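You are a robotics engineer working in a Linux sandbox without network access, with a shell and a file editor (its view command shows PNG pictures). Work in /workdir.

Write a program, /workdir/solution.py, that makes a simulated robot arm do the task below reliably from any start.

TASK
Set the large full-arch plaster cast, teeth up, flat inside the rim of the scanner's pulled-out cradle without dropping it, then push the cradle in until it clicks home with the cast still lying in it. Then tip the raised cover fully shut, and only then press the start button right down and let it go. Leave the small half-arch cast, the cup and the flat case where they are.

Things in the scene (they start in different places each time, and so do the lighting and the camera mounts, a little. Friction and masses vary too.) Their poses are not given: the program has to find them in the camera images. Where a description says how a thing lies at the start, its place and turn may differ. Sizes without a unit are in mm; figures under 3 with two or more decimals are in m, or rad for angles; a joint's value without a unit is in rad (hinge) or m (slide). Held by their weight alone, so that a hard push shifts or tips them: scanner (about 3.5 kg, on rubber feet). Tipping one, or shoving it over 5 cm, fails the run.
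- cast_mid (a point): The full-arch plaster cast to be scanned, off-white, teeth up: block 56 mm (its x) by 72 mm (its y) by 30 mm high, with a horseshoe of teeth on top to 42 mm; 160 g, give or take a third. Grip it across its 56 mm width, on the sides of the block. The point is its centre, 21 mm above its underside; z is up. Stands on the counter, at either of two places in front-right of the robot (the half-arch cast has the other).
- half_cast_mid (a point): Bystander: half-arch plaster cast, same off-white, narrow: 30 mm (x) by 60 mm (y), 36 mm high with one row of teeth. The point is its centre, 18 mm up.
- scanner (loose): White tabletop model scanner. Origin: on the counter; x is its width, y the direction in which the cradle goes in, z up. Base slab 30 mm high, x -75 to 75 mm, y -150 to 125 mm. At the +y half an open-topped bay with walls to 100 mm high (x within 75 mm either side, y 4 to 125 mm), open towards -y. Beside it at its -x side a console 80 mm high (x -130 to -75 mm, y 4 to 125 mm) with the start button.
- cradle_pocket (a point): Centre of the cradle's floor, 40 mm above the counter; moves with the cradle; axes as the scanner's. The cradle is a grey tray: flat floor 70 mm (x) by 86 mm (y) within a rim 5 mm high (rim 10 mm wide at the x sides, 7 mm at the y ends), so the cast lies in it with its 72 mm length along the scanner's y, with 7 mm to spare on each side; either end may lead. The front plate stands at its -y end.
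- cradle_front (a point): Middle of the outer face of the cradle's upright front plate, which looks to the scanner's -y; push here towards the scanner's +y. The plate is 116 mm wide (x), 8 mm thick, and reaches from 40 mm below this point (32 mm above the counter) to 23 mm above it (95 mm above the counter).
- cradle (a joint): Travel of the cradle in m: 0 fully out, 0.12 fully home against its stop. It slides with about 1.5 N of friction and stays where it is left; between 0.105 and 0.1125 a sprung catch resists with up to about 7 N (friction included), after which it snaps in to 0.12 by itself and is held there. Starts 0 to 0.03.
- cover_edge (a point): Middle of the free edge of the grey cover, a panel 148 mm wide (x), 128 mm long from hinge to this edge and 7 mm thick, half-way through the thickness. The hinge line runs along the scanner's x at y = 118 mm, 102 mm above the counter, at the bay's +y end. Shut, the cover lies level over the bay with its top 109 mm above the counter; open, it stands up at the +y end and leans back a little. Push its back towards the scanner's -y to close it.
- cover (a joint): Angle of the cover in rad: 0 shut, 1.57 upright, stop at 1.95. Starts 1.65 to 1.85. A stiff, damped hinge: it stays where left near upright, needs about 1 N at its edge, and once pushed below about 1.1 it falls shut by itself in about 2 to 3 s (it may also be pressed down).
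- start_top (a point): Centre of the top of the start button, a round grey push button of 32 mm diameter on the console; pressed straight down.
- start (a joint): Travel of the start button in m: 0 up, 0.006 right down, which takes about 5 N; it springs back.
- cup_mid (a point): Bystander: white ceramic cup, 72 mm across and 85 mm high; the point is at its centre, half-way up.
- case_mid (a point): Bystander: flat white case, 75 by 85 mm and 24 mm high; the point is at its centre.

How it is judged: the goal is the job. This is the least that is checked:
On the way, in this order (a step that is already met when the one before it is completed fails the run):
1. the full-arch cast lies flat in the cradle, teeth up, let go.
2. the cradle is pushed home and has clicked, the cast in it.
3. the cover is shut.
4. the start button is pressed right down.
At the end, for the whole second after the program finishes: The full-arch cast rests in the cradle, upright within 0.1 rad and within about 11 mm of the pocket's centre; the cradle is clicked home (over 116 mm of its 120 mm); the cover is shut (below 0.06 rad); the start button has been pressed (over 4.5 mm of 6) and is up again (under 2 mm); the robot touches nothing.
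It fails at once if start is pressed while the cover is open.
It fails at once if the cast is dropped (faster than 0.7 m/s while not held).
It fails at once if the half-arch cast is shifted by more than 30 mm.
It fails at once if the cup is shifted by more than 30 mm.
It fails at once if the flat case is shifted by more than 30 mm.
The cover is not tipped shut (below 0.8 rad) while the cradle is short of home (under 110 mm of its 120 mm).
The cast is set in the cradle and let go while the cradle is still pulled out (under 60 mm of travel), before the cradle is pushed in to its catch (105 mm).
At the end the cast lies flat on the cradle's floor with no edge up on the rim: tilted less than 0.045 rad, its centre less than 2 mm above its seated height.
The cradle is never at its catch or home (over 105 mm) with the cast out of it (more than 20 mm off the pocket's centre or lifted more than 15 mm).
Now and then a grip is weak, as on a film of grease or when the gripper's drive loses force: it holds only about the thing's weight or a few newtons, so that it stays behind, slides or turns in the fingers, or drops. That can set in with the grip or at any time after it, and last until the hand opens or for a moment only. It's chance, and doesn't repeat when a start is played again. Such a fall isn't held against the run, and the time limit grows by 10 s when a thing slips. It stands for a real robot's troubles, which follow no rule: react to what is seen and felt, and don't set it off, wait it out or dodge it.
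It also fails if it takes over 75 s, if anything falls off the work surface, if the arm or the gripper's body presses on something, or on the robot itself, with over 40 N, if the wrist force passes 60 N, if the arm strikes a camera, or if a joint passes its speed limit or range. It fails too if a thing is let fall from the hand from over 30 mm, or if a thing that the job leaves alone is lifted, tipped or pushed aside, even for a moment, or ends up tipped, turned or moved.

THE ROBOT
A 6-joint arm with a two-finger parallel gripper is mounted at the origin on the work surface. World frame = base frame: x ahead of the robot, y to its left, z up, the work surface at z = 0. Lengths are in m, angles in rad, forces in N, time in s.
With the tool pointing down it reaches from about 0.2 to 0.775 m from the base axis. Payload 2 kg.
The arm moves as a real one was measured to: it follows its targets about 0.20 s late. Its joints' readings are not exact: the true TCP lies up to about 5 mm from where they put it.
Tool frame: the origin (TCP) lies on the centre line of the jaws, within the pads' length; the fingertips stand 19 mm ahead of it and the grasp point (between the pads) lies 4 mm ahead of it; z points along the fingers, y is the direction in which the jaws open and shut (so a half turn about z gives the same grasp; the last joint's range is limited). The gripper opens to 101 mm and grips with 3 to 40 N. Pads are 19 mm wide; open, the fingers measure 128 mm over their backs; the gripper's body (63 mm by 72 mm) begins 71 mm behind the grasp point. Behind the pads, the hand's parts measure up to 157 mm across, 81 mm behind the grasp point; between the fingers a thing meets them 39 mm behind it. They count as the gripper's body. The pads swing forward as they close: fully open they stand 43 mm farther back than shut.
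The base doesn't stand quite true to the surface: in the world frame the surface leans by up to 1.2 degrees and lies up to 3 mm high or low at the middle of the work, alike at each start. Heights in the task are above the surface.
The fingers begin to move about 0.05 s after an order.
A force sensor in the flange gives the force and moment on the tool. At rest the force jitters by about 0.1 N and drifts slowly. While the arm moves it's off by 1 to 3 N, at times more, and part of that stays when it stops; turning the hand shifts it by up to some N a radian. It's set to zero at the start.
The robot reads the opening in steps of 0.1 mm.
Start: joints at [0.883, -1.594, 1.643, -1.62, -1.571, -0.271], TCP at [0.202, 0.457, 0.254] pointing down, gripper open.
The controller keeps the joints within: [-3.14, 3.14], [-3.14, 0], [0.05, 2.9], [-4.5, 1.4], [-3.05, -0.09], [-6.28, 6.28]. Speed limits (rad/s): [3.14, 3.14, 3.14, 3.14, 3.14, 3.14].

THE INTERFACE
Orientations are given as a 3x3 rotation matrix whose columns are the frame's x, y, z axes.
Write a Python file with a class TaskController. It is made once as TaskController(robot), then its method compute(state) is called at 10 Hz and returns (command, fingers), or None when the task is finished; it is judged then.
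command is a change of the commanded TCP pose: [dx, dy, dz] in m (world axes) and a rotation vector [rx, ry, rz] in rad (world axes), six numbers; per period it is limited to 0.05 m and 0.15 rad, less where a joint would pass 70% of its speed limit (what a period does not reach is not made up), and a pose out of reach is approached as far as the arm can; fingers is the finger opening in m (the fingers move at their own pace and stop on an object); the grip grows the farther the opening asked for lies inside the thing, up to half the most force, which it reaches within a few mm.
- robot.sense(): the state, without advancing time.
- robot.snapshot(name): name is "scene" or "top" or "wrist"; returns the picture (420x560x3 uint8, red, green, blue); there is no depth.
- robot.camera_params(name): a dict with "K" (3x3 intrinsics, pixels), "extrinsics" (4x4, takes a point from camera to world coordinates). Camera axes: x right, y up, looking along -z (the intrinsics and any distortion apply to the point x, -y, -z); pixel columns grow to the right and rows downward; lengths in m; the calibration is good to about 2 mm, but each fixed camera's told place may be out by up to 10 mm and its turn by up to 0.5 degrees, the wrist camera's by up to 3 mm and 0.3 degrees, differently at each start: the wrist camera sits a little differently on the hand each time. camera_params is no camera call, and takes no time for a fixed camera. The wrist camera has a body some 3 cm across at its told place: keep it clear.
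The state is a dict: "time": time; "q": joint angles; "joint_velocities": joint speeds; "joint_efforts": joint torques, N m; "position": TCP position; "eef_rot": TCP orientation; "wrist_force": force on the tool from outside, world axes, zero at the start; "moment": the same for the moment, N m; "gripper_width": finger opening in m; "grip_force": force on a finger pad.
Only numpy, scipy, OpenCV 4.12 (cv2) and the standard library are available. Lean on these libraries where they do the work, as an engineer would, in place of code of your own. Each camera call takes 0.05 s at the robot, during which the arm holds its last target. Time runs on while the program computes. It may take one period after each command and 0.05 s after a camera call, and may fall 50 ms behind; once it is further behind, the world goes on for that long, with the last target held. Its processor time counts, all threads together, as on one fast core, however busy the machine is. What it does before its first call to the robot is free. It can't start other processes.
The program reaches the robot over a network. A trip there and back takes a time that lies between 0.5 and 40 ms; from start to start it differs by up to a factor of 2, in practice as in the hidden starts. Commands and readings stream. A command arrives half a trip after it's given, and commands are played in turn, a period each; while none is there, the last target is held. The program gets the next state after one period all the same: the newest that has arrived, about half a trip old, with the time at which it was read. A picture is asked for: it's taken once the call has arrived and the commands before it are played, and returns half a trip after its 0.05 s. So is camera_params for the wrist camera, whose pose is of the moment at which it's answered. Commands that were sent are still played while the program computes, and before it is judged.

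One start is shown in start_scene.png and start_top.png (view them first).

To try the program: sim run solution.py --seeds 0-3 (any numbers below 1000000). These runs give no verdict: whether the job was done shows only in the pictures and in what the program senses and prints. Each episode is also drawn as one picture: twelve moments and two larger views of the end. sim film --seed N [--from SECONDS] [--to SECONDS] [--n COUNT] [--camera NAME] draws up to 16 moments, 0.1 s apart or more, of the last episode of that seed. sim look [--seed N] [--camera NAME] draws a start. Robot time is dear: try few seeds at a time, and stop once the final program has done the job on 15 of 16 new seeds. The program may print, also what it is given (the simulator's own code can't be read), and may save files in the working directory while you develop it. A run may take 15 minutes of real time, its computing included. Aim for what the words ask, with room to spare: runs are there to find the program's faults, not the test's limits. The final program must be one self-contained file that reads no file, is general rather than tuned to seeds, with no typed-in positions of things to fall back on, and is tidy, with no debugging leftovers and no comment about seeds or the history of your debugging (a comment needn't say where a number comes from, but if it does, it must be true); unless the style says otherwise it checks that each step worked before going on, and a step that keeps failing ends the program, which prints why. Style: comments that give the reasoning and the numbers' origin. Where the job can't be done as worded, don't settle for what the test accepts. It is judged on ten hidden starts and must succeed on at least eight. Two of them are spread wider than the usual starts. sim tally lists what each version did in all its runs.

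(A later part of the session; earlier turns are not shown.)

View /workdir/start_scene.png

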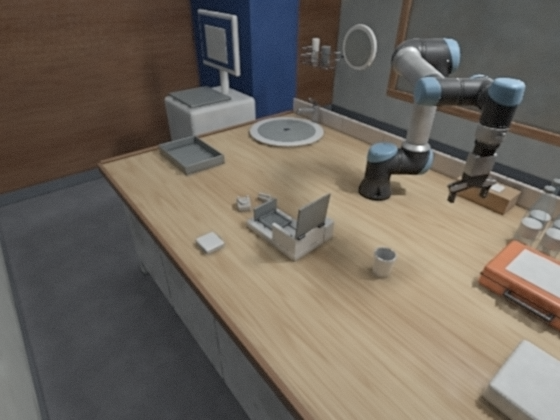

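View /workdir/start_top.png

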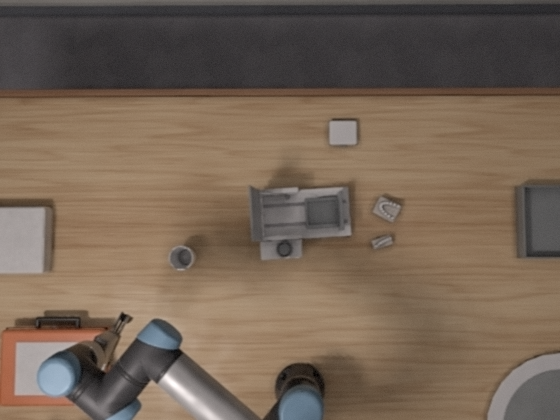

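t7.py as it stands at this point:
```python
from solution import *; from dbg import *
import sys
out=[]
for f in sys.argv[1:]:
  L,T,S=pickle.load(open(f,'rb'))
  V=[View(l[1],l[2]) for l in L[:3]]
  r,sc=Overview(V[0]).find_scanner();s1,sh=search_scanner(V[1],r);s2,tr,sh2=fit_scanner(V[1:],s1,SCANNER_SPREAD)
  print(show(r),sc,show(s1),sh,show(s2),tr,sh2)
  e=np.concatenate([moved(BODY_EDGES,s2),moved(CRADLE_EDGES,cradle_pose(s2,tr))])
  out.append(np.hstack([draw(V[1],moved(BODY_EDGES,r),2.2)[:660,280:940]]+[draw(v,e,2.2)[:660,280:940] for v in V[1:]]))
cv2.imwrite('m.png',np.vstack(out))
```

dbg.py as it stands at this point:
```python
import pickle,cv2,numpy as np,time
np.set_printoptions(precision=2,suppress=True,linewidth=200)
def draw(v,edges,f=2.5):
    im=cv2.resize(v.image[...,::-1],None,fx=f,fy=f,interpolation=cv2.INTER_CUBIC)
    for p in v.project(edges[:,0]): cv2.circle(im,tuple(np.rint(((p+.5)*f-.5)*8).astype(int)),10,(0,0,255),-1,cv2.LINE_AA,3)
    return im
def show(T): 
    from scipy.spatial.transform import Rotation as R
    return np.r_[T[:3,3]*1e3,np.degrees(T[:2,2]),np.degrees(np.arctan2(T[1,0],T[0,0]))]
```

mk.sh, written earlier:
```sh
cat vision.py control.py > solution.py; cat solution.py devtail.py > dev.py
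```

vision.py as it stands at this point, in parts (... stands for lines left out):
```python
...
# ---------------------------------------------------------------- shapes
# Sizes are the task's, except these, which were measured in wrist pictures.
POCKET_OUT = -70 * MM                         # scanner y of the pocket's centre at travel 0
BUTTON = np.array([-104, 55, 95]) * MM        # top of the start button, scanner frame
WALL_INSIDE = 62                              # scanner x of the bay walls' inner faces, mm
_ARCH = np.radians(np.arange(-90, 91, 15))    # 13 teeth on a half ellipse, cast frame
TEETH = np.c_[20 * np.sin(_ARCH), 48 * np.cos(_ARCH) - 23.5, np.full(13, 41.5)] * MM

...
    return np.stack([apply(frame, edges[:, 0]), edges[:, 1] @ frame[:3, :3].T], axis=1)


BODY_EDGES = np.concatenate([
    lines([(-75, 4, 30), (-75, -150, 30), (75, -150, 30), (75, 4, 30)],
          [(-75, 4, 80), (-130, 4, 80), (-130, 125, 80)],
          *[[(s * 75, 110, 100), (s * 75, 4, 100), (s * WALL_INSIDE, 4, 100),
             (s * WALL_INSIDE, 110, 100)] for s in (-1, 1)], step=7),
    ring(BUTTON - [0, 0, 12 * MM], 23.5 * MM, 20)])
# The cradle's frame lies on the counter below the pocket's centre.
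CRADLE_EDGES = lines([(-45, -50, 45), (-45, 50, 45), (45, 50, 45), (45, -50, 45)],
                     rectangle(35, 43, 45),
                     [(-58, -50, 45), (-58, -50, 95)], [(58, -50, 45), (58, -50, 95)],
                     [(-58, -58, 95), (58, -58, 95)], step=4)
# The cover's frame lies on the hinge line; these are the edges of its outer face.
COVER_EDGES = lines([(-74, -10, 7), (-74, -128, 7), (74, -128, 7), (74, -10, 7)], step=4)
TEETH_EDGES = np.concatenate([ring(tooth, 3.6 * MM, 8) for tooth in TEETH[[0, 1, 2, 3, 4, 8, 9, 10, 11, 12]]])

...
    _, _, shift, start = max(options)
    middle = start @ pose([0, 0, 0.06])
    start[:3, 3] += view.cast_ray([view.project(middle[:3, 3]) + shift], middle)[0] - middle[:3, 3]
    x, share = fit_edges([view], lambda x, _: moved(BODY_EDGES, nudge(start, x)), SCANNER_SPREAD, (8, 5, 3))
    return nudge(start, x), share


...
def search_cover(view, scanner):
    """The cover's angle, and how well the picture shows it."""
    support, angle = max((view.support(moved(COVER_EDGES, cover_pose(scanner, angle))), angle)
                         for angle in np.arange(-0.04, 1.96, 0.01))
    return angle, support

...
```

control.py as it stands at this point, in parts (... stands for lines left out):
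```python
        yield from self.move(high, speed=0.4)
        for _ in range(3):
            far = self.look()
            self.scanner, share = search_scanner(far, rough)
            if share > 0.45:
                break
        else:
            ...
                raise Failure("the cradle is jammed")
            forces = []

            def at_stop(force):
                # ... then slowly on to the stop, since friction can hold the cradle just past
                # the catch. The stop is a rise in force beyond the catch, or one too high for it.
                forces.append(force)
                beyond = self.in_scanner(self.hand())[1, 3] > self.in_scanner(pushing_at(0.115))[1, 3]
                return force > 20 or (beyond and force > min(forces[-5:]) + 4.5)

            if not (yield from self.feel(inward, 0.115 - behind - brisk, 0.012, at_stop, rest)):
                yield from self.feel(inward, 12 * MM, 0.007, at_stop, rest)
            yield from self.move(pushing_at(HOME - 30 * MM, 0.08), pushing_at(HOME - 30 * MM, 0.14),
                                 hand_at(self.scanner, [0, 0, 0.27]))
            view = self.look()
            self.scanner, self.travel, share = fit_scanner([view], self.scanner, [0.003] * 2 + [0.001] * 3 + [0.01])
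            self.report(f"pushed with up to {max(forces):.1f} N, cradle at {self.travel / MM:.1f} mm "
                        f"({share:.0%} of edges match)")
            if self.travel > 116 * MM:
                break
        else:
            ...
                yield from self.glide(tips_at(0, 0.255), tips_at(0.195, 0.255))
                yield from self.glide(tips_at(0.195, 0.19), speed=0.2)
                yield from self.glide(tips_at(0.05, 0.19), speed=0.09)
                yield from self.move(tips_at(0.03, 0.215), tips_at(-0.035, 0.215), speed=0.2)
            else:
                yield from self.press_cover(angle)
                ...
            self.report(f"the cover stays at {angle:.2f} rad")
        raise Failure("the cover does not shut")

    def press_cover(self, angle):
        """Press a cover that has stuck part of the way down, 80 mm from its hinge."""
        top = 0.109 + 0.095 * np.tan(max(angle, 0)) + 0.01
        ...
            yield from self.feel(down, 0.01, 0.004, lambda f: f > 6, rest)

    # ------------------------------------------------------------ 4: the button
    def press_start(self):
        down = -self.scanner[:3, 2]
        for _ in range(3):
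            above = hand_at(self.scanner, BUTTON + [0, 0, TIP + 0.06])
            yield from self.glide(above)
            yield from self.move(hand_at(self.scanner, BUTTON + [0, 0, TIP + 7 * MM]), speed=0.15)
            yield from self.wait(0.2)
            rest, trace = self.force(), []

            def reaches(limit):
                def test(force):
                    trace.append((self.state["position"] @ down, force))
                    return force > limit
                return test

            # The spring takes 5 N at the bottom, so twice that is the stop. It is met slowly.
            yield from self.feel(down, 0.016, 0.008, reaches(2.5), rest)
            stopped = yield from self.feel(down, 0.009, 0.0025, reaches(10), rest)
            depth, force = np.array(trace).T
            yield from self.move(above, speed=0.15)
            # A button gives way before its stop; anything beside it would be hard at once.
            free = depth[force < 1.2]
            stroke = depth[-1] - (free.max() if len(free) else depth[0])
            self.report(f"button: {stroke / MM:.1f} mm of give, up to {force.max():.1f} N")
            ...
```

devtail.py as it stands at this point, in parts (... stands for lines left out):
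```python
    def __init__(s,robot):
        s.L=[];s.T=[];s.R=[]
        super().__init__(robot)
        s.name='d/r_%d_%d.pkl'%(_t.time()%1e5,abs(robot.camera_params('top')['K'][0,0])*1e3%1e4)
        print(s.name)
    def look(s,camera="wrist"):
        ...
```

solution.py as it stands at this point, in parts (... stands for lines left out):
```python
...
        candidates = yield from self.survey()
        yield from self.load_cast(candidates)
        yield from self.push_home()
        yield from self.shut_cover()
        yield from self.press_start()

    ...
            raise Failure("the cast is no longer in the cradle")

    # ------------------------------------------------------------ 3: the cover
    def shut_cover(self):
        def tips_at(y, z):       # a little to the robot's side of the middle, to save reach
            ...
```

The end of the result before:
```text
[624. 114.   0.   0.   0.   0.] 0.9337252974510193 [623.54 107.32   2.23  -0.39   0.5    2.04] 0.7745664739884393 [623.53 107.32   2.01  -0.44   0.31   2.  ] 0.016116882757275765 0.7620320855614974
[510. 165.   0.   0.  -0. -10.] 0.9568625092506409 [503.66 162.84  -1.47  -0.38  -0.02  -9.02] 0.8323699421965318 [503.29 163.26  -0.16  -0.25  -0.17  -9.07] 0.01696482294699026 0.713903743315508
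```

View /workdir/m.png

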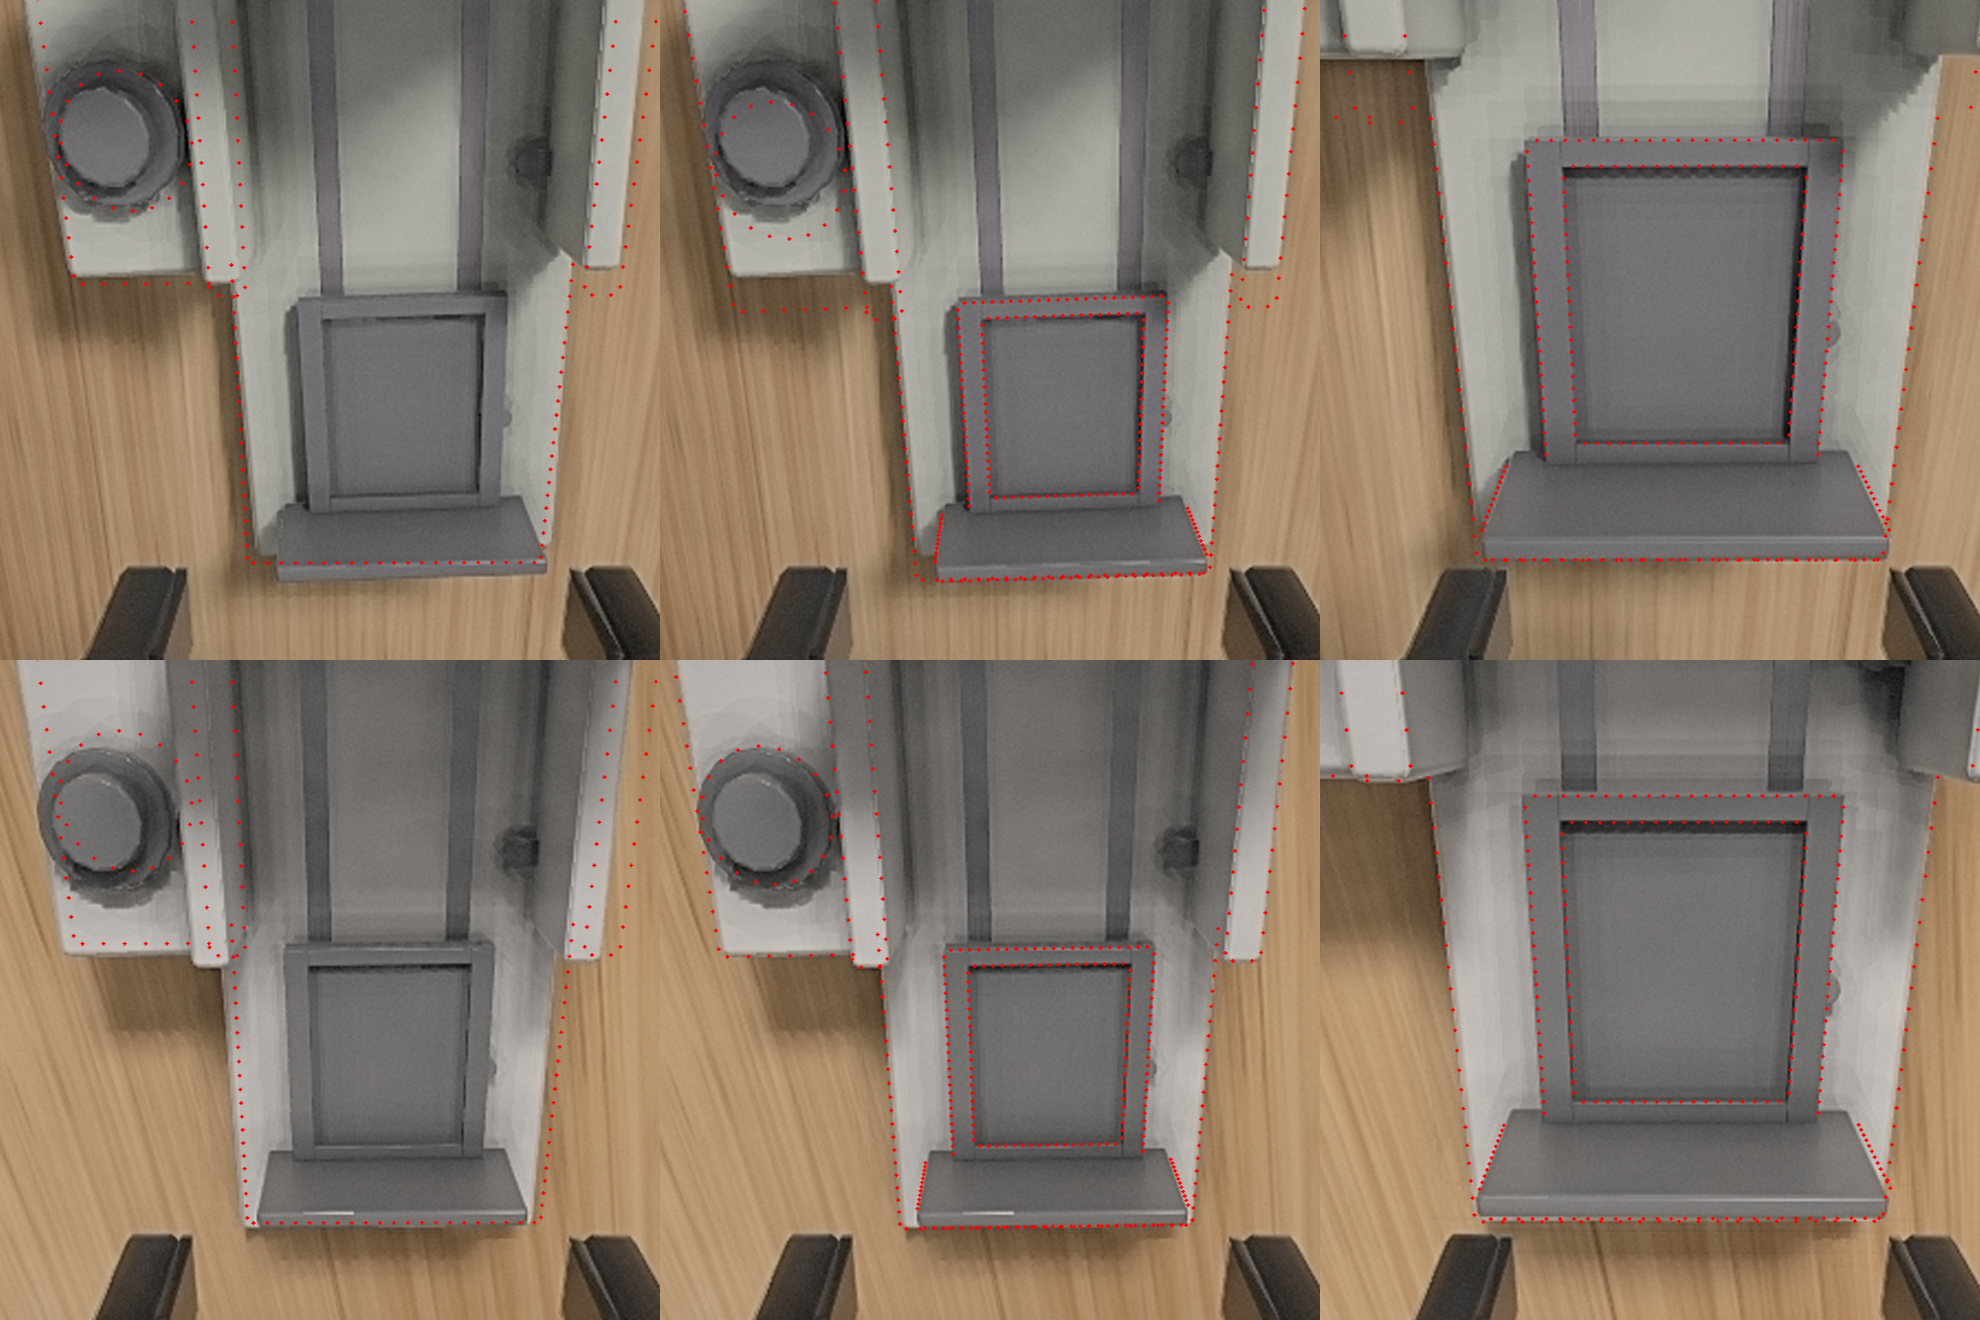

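```bash
cd /workdir; python3 - <<'E'
s=open('vision.py').read()
a=s.index("BODY_EDGES = ");b=s.index("# The cradle's frame")
s=s[:a]+'''# The landmarks fix the scanner along its y: the console's front, the walls' ends and the
# button in its bezel. The slab's front edge is no use for that, as the plate can hide it.
LANDMARKS = np.concatenate([
    lines([(-77, 4.5, 79.5), (-130, 4.5, 79.5)], step=2.5),
    *[lines([(s * 76, 4.5, 99.5), (s * 61, 4.5, 99.5)], step=3) for s in (-1, 1)],
    ring(BEZEL, 23.5 * MM, 32), ring(BUTTON, 15.5 * MM, 12)])
BODY_EDGES = np.concatenate([
    LANDMARKS,
    lines([(-129.5, 4, 79.5), (-129.5, 110, 79.5)],
          *[[(s * 74.5, -10, 29.5), (s * 74.5, -130, 29.5)] for s in (-1, 1)],
          *[[(x, 4, 99.5), (x, 100, 99.5)] for x in (-74.5, -62, 62, 74.5)], step=7)])
'''+s[b:]
s=s.replace('''BUTTON = np.array([-104, 55, 95]) * MM        # top of the start button, scanner frame
WALL_INSIDE = 62                              # scanner x of the bay walls' inner faces, mm
''','''BUTTON = np.array([-103, 55, 104]) * MM       # top of the start button (its height by touch)
BEZEL = np.array([-103, 55, 86]) * MM         # centre of the ring round the button
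''')
s=s.replace("[(-58, -50, 45), (-58, -50, 95)], [(58, -50, 45), (58, -50, 95)],\n                     [(-58, -58, 95), (58, -58, 95)]","[(-57.5, -50.5, 45), (-57.5, -50.5, 95)], [(57.5, -50.5, 45), (57.5, -50.5, 95)],\n                     [(-58, -57.5, 94.5), (58, -57.5, 94.5)]")
s=s.replace('''    x, share = fit_edges([view], lambda x, _: moved(BODY_EDGES, nudge(start, x)), SCANNER_SPREAD, (8, 5, 3))
    return nudge(start, x), share''','''    x, _ = fit_edges([view], lambda x, _: moved(BODY_EDGES, nudge(start, x)), SCANNER_SPREAD, (6, 4, 2))
    return nudge(start, x), view.support(moved(LANDMARKS, nudge(start, x)))''')
open('vision.py','w').write(s)
E
sh mk.sh; python3 t7.py d/r_17992175235.pkl d/r_17992175239.pkl d/r_17992173387.pkl
cat > t8.py <<'E'
from solution import *; from dbg import *
import sys
for f in sys.argv[1:]:
  L,T,S=pickle.load(open(f,'rb'))
  V=[View(l[1],l[2]) for l in L[:3]]
  r,sc=Overview(V[0]).find_scanner();s1,sh=search_scanner(V[1],r);s2,tr,sh2=fit_scanner(V[1:],s1,SCANNER_SPREAD)
  vs=V[1:]+[View(l[1],l[2]) for l in L if l[4]=='push_home'][:1]+[View(l[1],l[2]) for l in L if l[4]=='shut_cover'][-1:]
  o=[]
  for c,rad in((BEZEL,.0235),(BUTTON,.0155)):
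    x,sh=fit_edges(vs,lambda x,v:moved(ring(c+x[:3],rad+x[3],40),s2),[.01]*4,(3,2,2));o+=[*(c+x[:3])*1e3,(rad+x[3])*1e3]
  print(np.array(o),'wrong-y support',[round(V[1].support(moved(LANDMARKS,s2@pose([0,d*MM,0]))),2) for d in(-12,-6,-3,0,3,6,12)])
E
python3 t8.py d/r_17992175235.pkl d/r_17992175239.pkl d/r_17992173387.pkl
```

View /workdir/m.png

```text
[624. 114.   0.   0.   0.   0.] 0.9337252974510193 [622.59 121.05   4.03  -0.     0.33   2.26] 0.8418425 [622.95 120.41   3.36  -0.4    0.04   2.09] 0.0034120634933819147 0.7970822281167109
[510. 165.   0.   0.  -0. -10.] 0.9568625092506409 [503.45 162.41   0.87  -0.22   0.3   -9.03] 0.87449044 [503.1  162.58   1.31  -0.22   0.06  -9.16] 0.017732249144082796 0.7320954907161804
[603.  24.   0.   0.  -0. -12.] 0.9140669107437134 [598.24  23.3    2.89  -0.27   0.07 -10.83] 0.7888017 [598.26  22.9    2.74  -0.31  -0.01 -10.79] 0.02437784710139516 0.7758620689655172
[-101.45   55.83   94.     24.12 -103.42   55.04   98.86   15.19] wrong-y support [np.float32(0.33), np.float32(0.36), np.float32(0.5), np.float32(0.81), np.float32(0.64), np.float32(0.37), np.float32(0.26)]
[-103.58   54.51   85.79   24.27 -102.57   54.95  101.95   15.19] wrong-y support [np.float32(0.29), np.float32(0.4), np.float32(0.54), np.float32(0.87), np.float32(0.5), np.float32(0.33), np.float32(0.23)]
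[-103.14   54.36   85.45   24.62 -102.49   55.25  101.94   15.01] wrong-y support [np.float32(0.34), np.float32(0.38), np.float32(0.5), np.float32(0.8), np.float32(0.55), np.float32(0.32), np.float32(0.23)]
```

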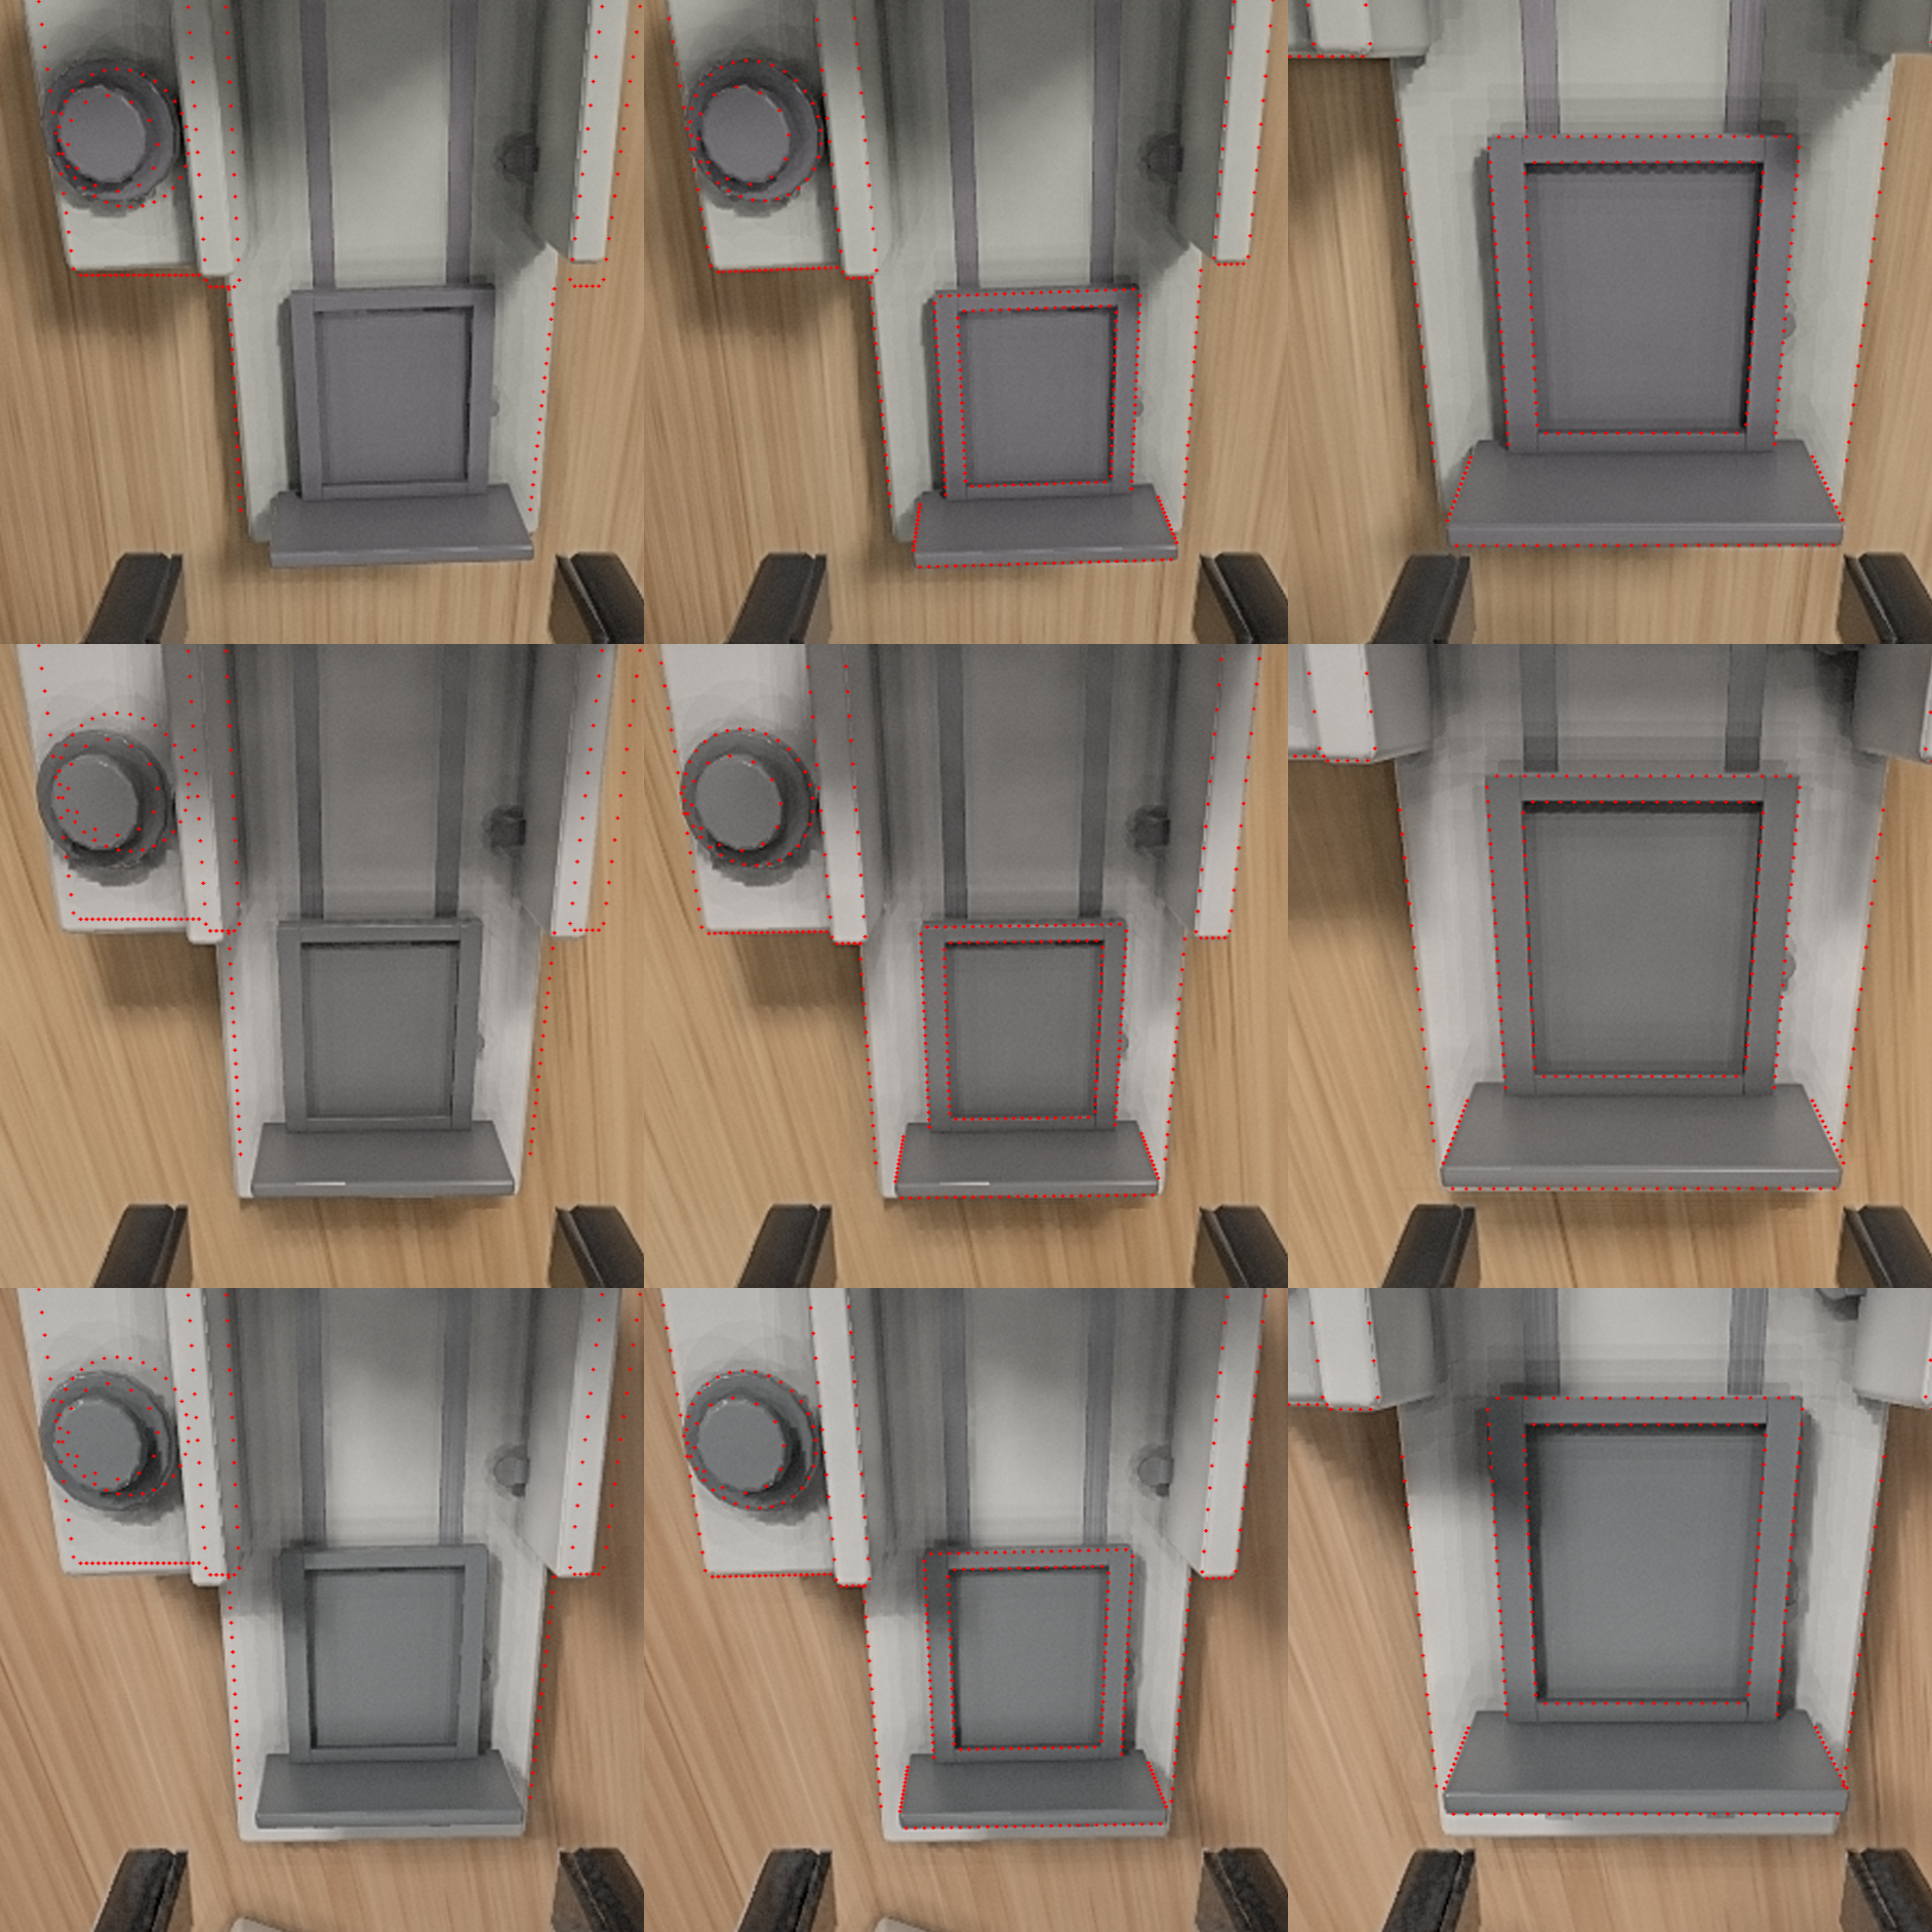

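```bash
cd /workdir; python3 - <<'E'
s=open('vision.py').read()
s=s.replace("74.5","75").replace("-129.5","-130").replace("79.5","80").replace("99.5","100").replace("29.5","30").replace("4.5, 80","4, 80").replace("4.5, 100","4, 100")
s=s.replace("[-103, 55, 104]","[-102.5, 55, 104]").replace("[-103, 55, 86]","[-102.5, 55, 86]").replace("23.5 * MM, 32","24.5 * MM, 32")
s=s.replace("COVER_EDGES = lines([(-74, -10, 7), (-74, -128, 7), (74, -128, 7), (74, -10, 7)], step=4)","COVER_EDGES = lines([(-74, -30, 7), (-74, -128, 7), (74, -128, 7), (74, -30, 7)], step=4)")
s=s.replace("np.arange(-0.04, 1.96, 0.01)","np.arange(-0.06, 1.96, 0.01)")
open('vision.py','w').write(s)
s=open('control.py').read()
s=s.replace('''            self.scanner, share = search_scanner(far, rough)
            if share > 0.45:''','''            self.scanner, support = search_scanner(far, rough)
            if support > 0.55:           # about 0.8 when right, under 0.45 when 6 mm out''')
a=s.index("            def at_stop");b=s.index("            yield from self.move(pushing_at(HOME - 30")
s=s[:a]+'''            def at_stop(force):
                # ... then slowly on to the stop, since friction can hold the cradle just past
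                # the catch. The force rises at the catch (to 13 N or so, as the fingers rub
                # the plate), falls at the click and rises again at the stop.
                forces.append(force)
                fall = np.maximum.accumulate(forces) - forces
                clicked = fall.max() > 4
                return force > 21 or (clicked and force > forces[fall.argmax()] + 4.5)

            yield from self.feel(inward, HOME + 12 * MM - behind - brisk, 0.01, at_stop, rest)
'''+s[b:]
s=s.replace("if self.travel > 116 * MM:","if self.travel > 117 * MM and view.support(moved(LANDMARKS, self.scanner)) > 0.5:")
s=s.replace("[0.003] * 2 + [0.001] * 3 + [0.01])","[0.003] * 2 + [0.0003] * 3 + [0.01])")
a=s.index("                yield from self.move(tips_at(0.03, 0.215)");b=s.index("    def press_cover")
s=s[:a]+'''                yield from self.move(tips_at(0.03, 0.215), tips_at(0, 0.215), speed=0.2)
            else:
                yield from self.press_cover(angle)
                yield from self.move(tips_at(0.02, 0.215), tips_at(0, 0.215))
            # Watch it fall until it has lain still for three pictures.
            angles = []
            for _ in range(15):
                angle, support = search_cover(self.look(), self.scanner)
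                angles.append(angle)
                if len(angles) > 2 and np.ptp(angles[-3:]) < 0.015:
                    break
                yield from self.wait(0.2)
            self.report(f"cover rests at {angle:.2f} rad (edge support {support:.2f})")
            if angle < 0.055 and support > 0.5:
                return
        raise Failure("the cover does not shut")

'''+s[b:]
a=s.index("    def press_start")
s=s[:a]+'''    def press_start(self):
        down = -self.scanner[:3, 2]
        above = hand_at(self.scanner, BUTTON + [0, 0, TIP + 0.04])
        for _ in range(3):
            yield from self.glide(above)
            yield from self.move(hand_at(self.scanner, BUTTON + [0, 0, TIP + 8 * MM]), speed=0.1)
            rest = self.force()
            # The pads' own force reading shows the first touch better than the wrist's does.
            yield from self.feel(down, 0.016, 0.008,
                                 lambda f: self.state["grip_force"] > 0.3 or f > 3, rest)
            touch = self.state["position"]
            # The spring takes 5 N at the bottom, so 9 N is the stop. That is met slowly.
            stopped = ((yield from self.feel(down, 3 * MM, 0.008, lambda f: f > 9, rest))
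                       or (yield from self.feel(down, 6 * MM, 0.0025, lambda f: f > 9, rest)))
            stroke = (self.state["position"] - touch) @ down
            yield from self.move(above, speed=0.1)
            self.report(f"button gave {stroke / MM:.1f} mm, stop {'felt' if stopped else 'not felt'}")
            # The touch is noticed up to 1 mm late; anything beside the button would not give.
            if stopped and stroke > 4.5 * MM:
                return
        raise Failure("the start button does not go down")
'''
open('control.py','w').write(s)
E
sh mk.sh; sim run dev.py --seeds 3-6
```

```text
seed 3: ran (38.82 s, 0.37 s of it while the program computed)
  peaks (forces smoothed over 0.04 s; joint_speed as a share of its limit): {'wrist_N': 15.42, 'joint_speed': 0.35}
  printed:
    d/r_17808_2535.pkl
      3.8 s  scanner found, cradle at 2.7 mm (81% of edges match)
      5.8 s  teeth score 0.84, 94% of edges match
      7.0 s  cast at [ 483. -220.   -1.] mm (89% of edges match)
      9.0 s  gripped at 55.5 mm
       held [-0.7  0.3 20.6] [-0.  0.  0.] cast in scanner [-152.2 -335.2   -3.9] tilt 0.025 scanner [623.  120.6   2. ] [-0.42  0.34  2.09]
       slid 0.00 gf 21.2
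       slid 0.00 gf 21.2
       slid 0.00 gf 21.2
       slid 0.00 gf 21.2
     16.1 s  let go 0.1 mm above the expected height, contact felt
     17.8 s  teeth score 0.78, 85% of edges match
     17.8 s  cast [-0.1  1.7 42.6] mm in the cradle, 5.2 mm from the rim
     25.3 s  pushed with up to 13.0 N, cradle at 119.9 mm (92% of edges match)
     25.3 s  teeth score 0.78, 97% of edges match
     31.1 s  cover rests at 0.00 rad (edge support 0.89)
     37.5 s  button gave 5.5 mm, stop felt
     37.5 s  done
seed 4: ran (38.81 s, 0.33 s of it while the program computed)
  peaks (forces smoothed over 0.04 s; joint_speed as a share of its limit): {'wrist_N': 15.67, 'joint_speed': 0.31}
  printed:
    d/r_17808_2535.pkl
      3.7 s  scanner found, cradle at 17.8 mm (77% of edges match)
      6.0 s  teeth score 0.78, 90% of edges match
      7.1 s  cast at [ 562. -337.    0.] mm (92% of edges match)
      9.1 s  gripped at 55.4 mm
       held [-0.6 -0.1 21.7] [-0.  -0.   0.3] cast in scanner [  23.3 -462.9    1.4] tilt 0.052 scanner [613.1 123.3  -1.3] [-0.39  0.05 -9.21]
       slid 0.00 gf 22.7
       slid 0.00 gf 22.7
       slid 0.00 gf 22.7
       slid 0.00 gf 22.7
     16.7 s  let go 2.9 mm above the expected height, contact felt
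     18.4 s  teeth score 0.75, 87% of edges match
     18.4 s  cast [ 0.2 -1.3 42.5] mm in the cradle, 5.6 mm from the rim
     25.8 s  pushed with up to 13.5 N, cradle at 119.2 mm (89% of edges match)
     25.8 s  teeth score 0.77, 96% of edges match
     31.5 s  cover rests at 0.00 rad (edge support 0.94)
     37.5 s  button gave 5.5 mm, stop felt
     37.5 s  done
seed 5: ran (37.54 s, 0.28 s of it while the program computed)
  peaks (forces smoothed over 0.04 s; joint_speed as a share of its limit): {'wrist_N': 15.03, 'joint_speed': 0.45}
  printed:
    d/r_17808_2535.pkl
      4.1 s  scanner found, cradle at 1.3 mm (78% of edges match)
      5.7 s  teeth score 0.82, 95% of edges match
      6.8 s  cast at [ 531. -225.   -2.] mm (90% of edges match)
      8.8 s  gripped at 55.5 mm
       held [-1.7  1.2 21.8] [0.  0.  0.5] cast in scanner [-102.2 -229.    -1.2] tilt 0.027 scanner [651.9  -5.3  -1.4] [-0.45  0.32 -4.76]
       slid 0.00 gf 22.0
       slid 0.00 gf 22.0
       slid 0.00 gf 22.0
       slid 0.00 gf 22.0
     15.4 s  let go -0.1 mm above the expected height, contact felt
     17.1 s  teeth score 0.80, 89% of edges match
     17.1 s  cast [-0.1  1.8 42.5] mm in the cradle, 4.9 mm from the rim
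     24.5 s  pushed with up to 14.6 N, cradle at 120.0 mm (87% of edges match)
     24.5 s  teeth score 0.80, 96% of edges match
     30.2 s  cover rests at 0.03 rad (edge support 0.87)
     36.2 s  button gave 5.4 mm, stop felt
     36.2 s  done
seed 6: ran (37.98 s, 0.3 s of it while the program computed)
  peaks (forces smoothed over 0.04 s; joint_speed as a share of its limit): {'wrist_N': 14.63, 'joint_speed': 0.34}
  printed:
    d/r_17808_2535.pkl
      3.6 s  scanner found, cradle at 28.7 mm (79% of edges match)
      5.5 s  teeth score 0.81, 87% of edges match
      6.6 s  cast at [ 569. -215.    4.] mm (90% of edges match)
      8.6 s  gripped at 55.4 mm
       held [-1.5  0.8 22.4] [-0.  -0.   0.3] cast in scanner [  17.7 -384.1    3.6] tilt 0.037 scanner [568.6 169.8   3. ] [-0.3  -0.38 -2.53]
       slid 0.00 gf 21.2
       slid 0.00 gf 21.3
       slid 0.00 gf 21.3
       slid 0.00 gf 21.3
     15.8 s  let go 1.6 mm above the expected height, contact felt
     17.5 s  teeth score 0.80, 85% of edges match
     17.5 s  cast [ 0.1  0.6 43.1] mm in the cradle, 6.2 mm from the rim
     24.6 s  pushed with up to 15.5 N, cradle at 119.7 mm (86% of edges match)
     24.6 s  teeth score 0.79, 96% of edges match
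     30.2 s  cover rests at 0.01 rad (edge support 0.88)
     36.7 s  button gave 5.3 mm, stop felt
     36.7 s  done
seed 3 drawn, picture: /workdir/pics/film_11_3.png
seed 4 drawn, picture: /workdir/pics/film_11_4.png
seed 5 drawn, picture: /workdir/pics/film_11_5.png
seed 6 drawn, picture: /workdir/pics/film_11_6.png
4 run
```

View /workdir/pics/film_11_5.png

```bash
cd /workdir; sed -i "s|abs(robot.camera_params('top')\['K'\]\[0,0\])\*1e3%1e4|abs(robot.camera_params('top')['extrinsics'][0,3])*1e7%1e4|" devtail.py; grep s.name= devtail.py; sim film --seed 5 --from 24.5 --to 36 --n 16 --camera scene;  for s in $(seq 100 123); do sim look --seed $s --camera top; done | awk '{print $2}' > looks.txt; python3 -c "
import cv2,numpy as np
I=[cv2.imread(f.strip())[80:350,100:500] for f in open('looks.txt')]
cv2.imwrite('m.png',np.vstack([np.hstack(I[i:i+4]) for i in range(0,24,4)]))"
```

View /workdir/m.png

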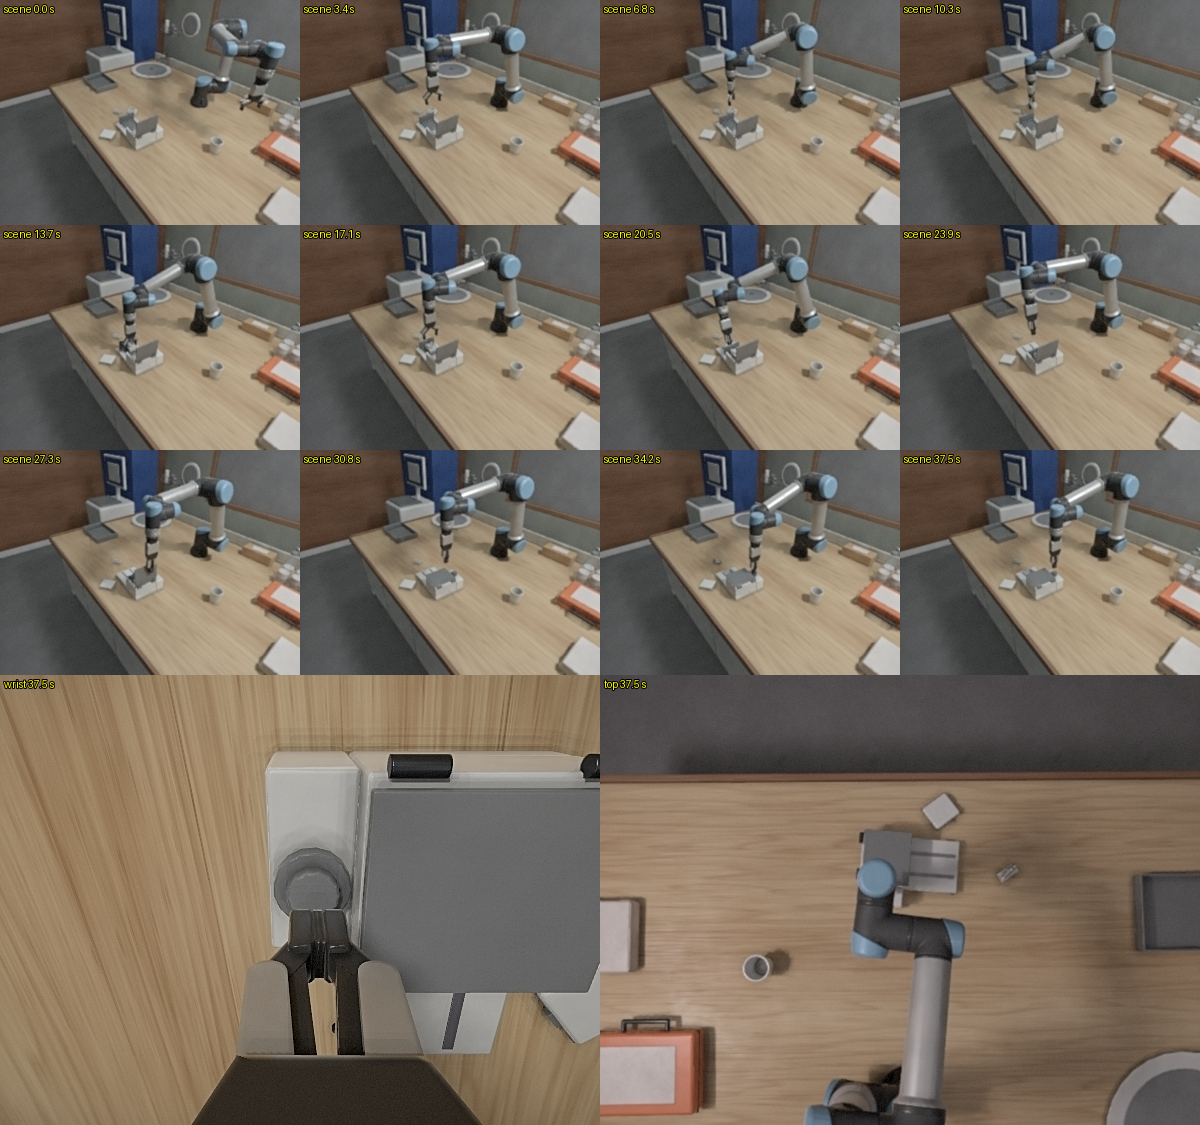

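```text
        s.name='d/r_%d_%d.pkl'%(_t.time()%1e5,abs(robot.camera_params('top')['extrinsics'][0,3])*1e7%1e4)
picture: /workdir/pics/part_0_5.png
```

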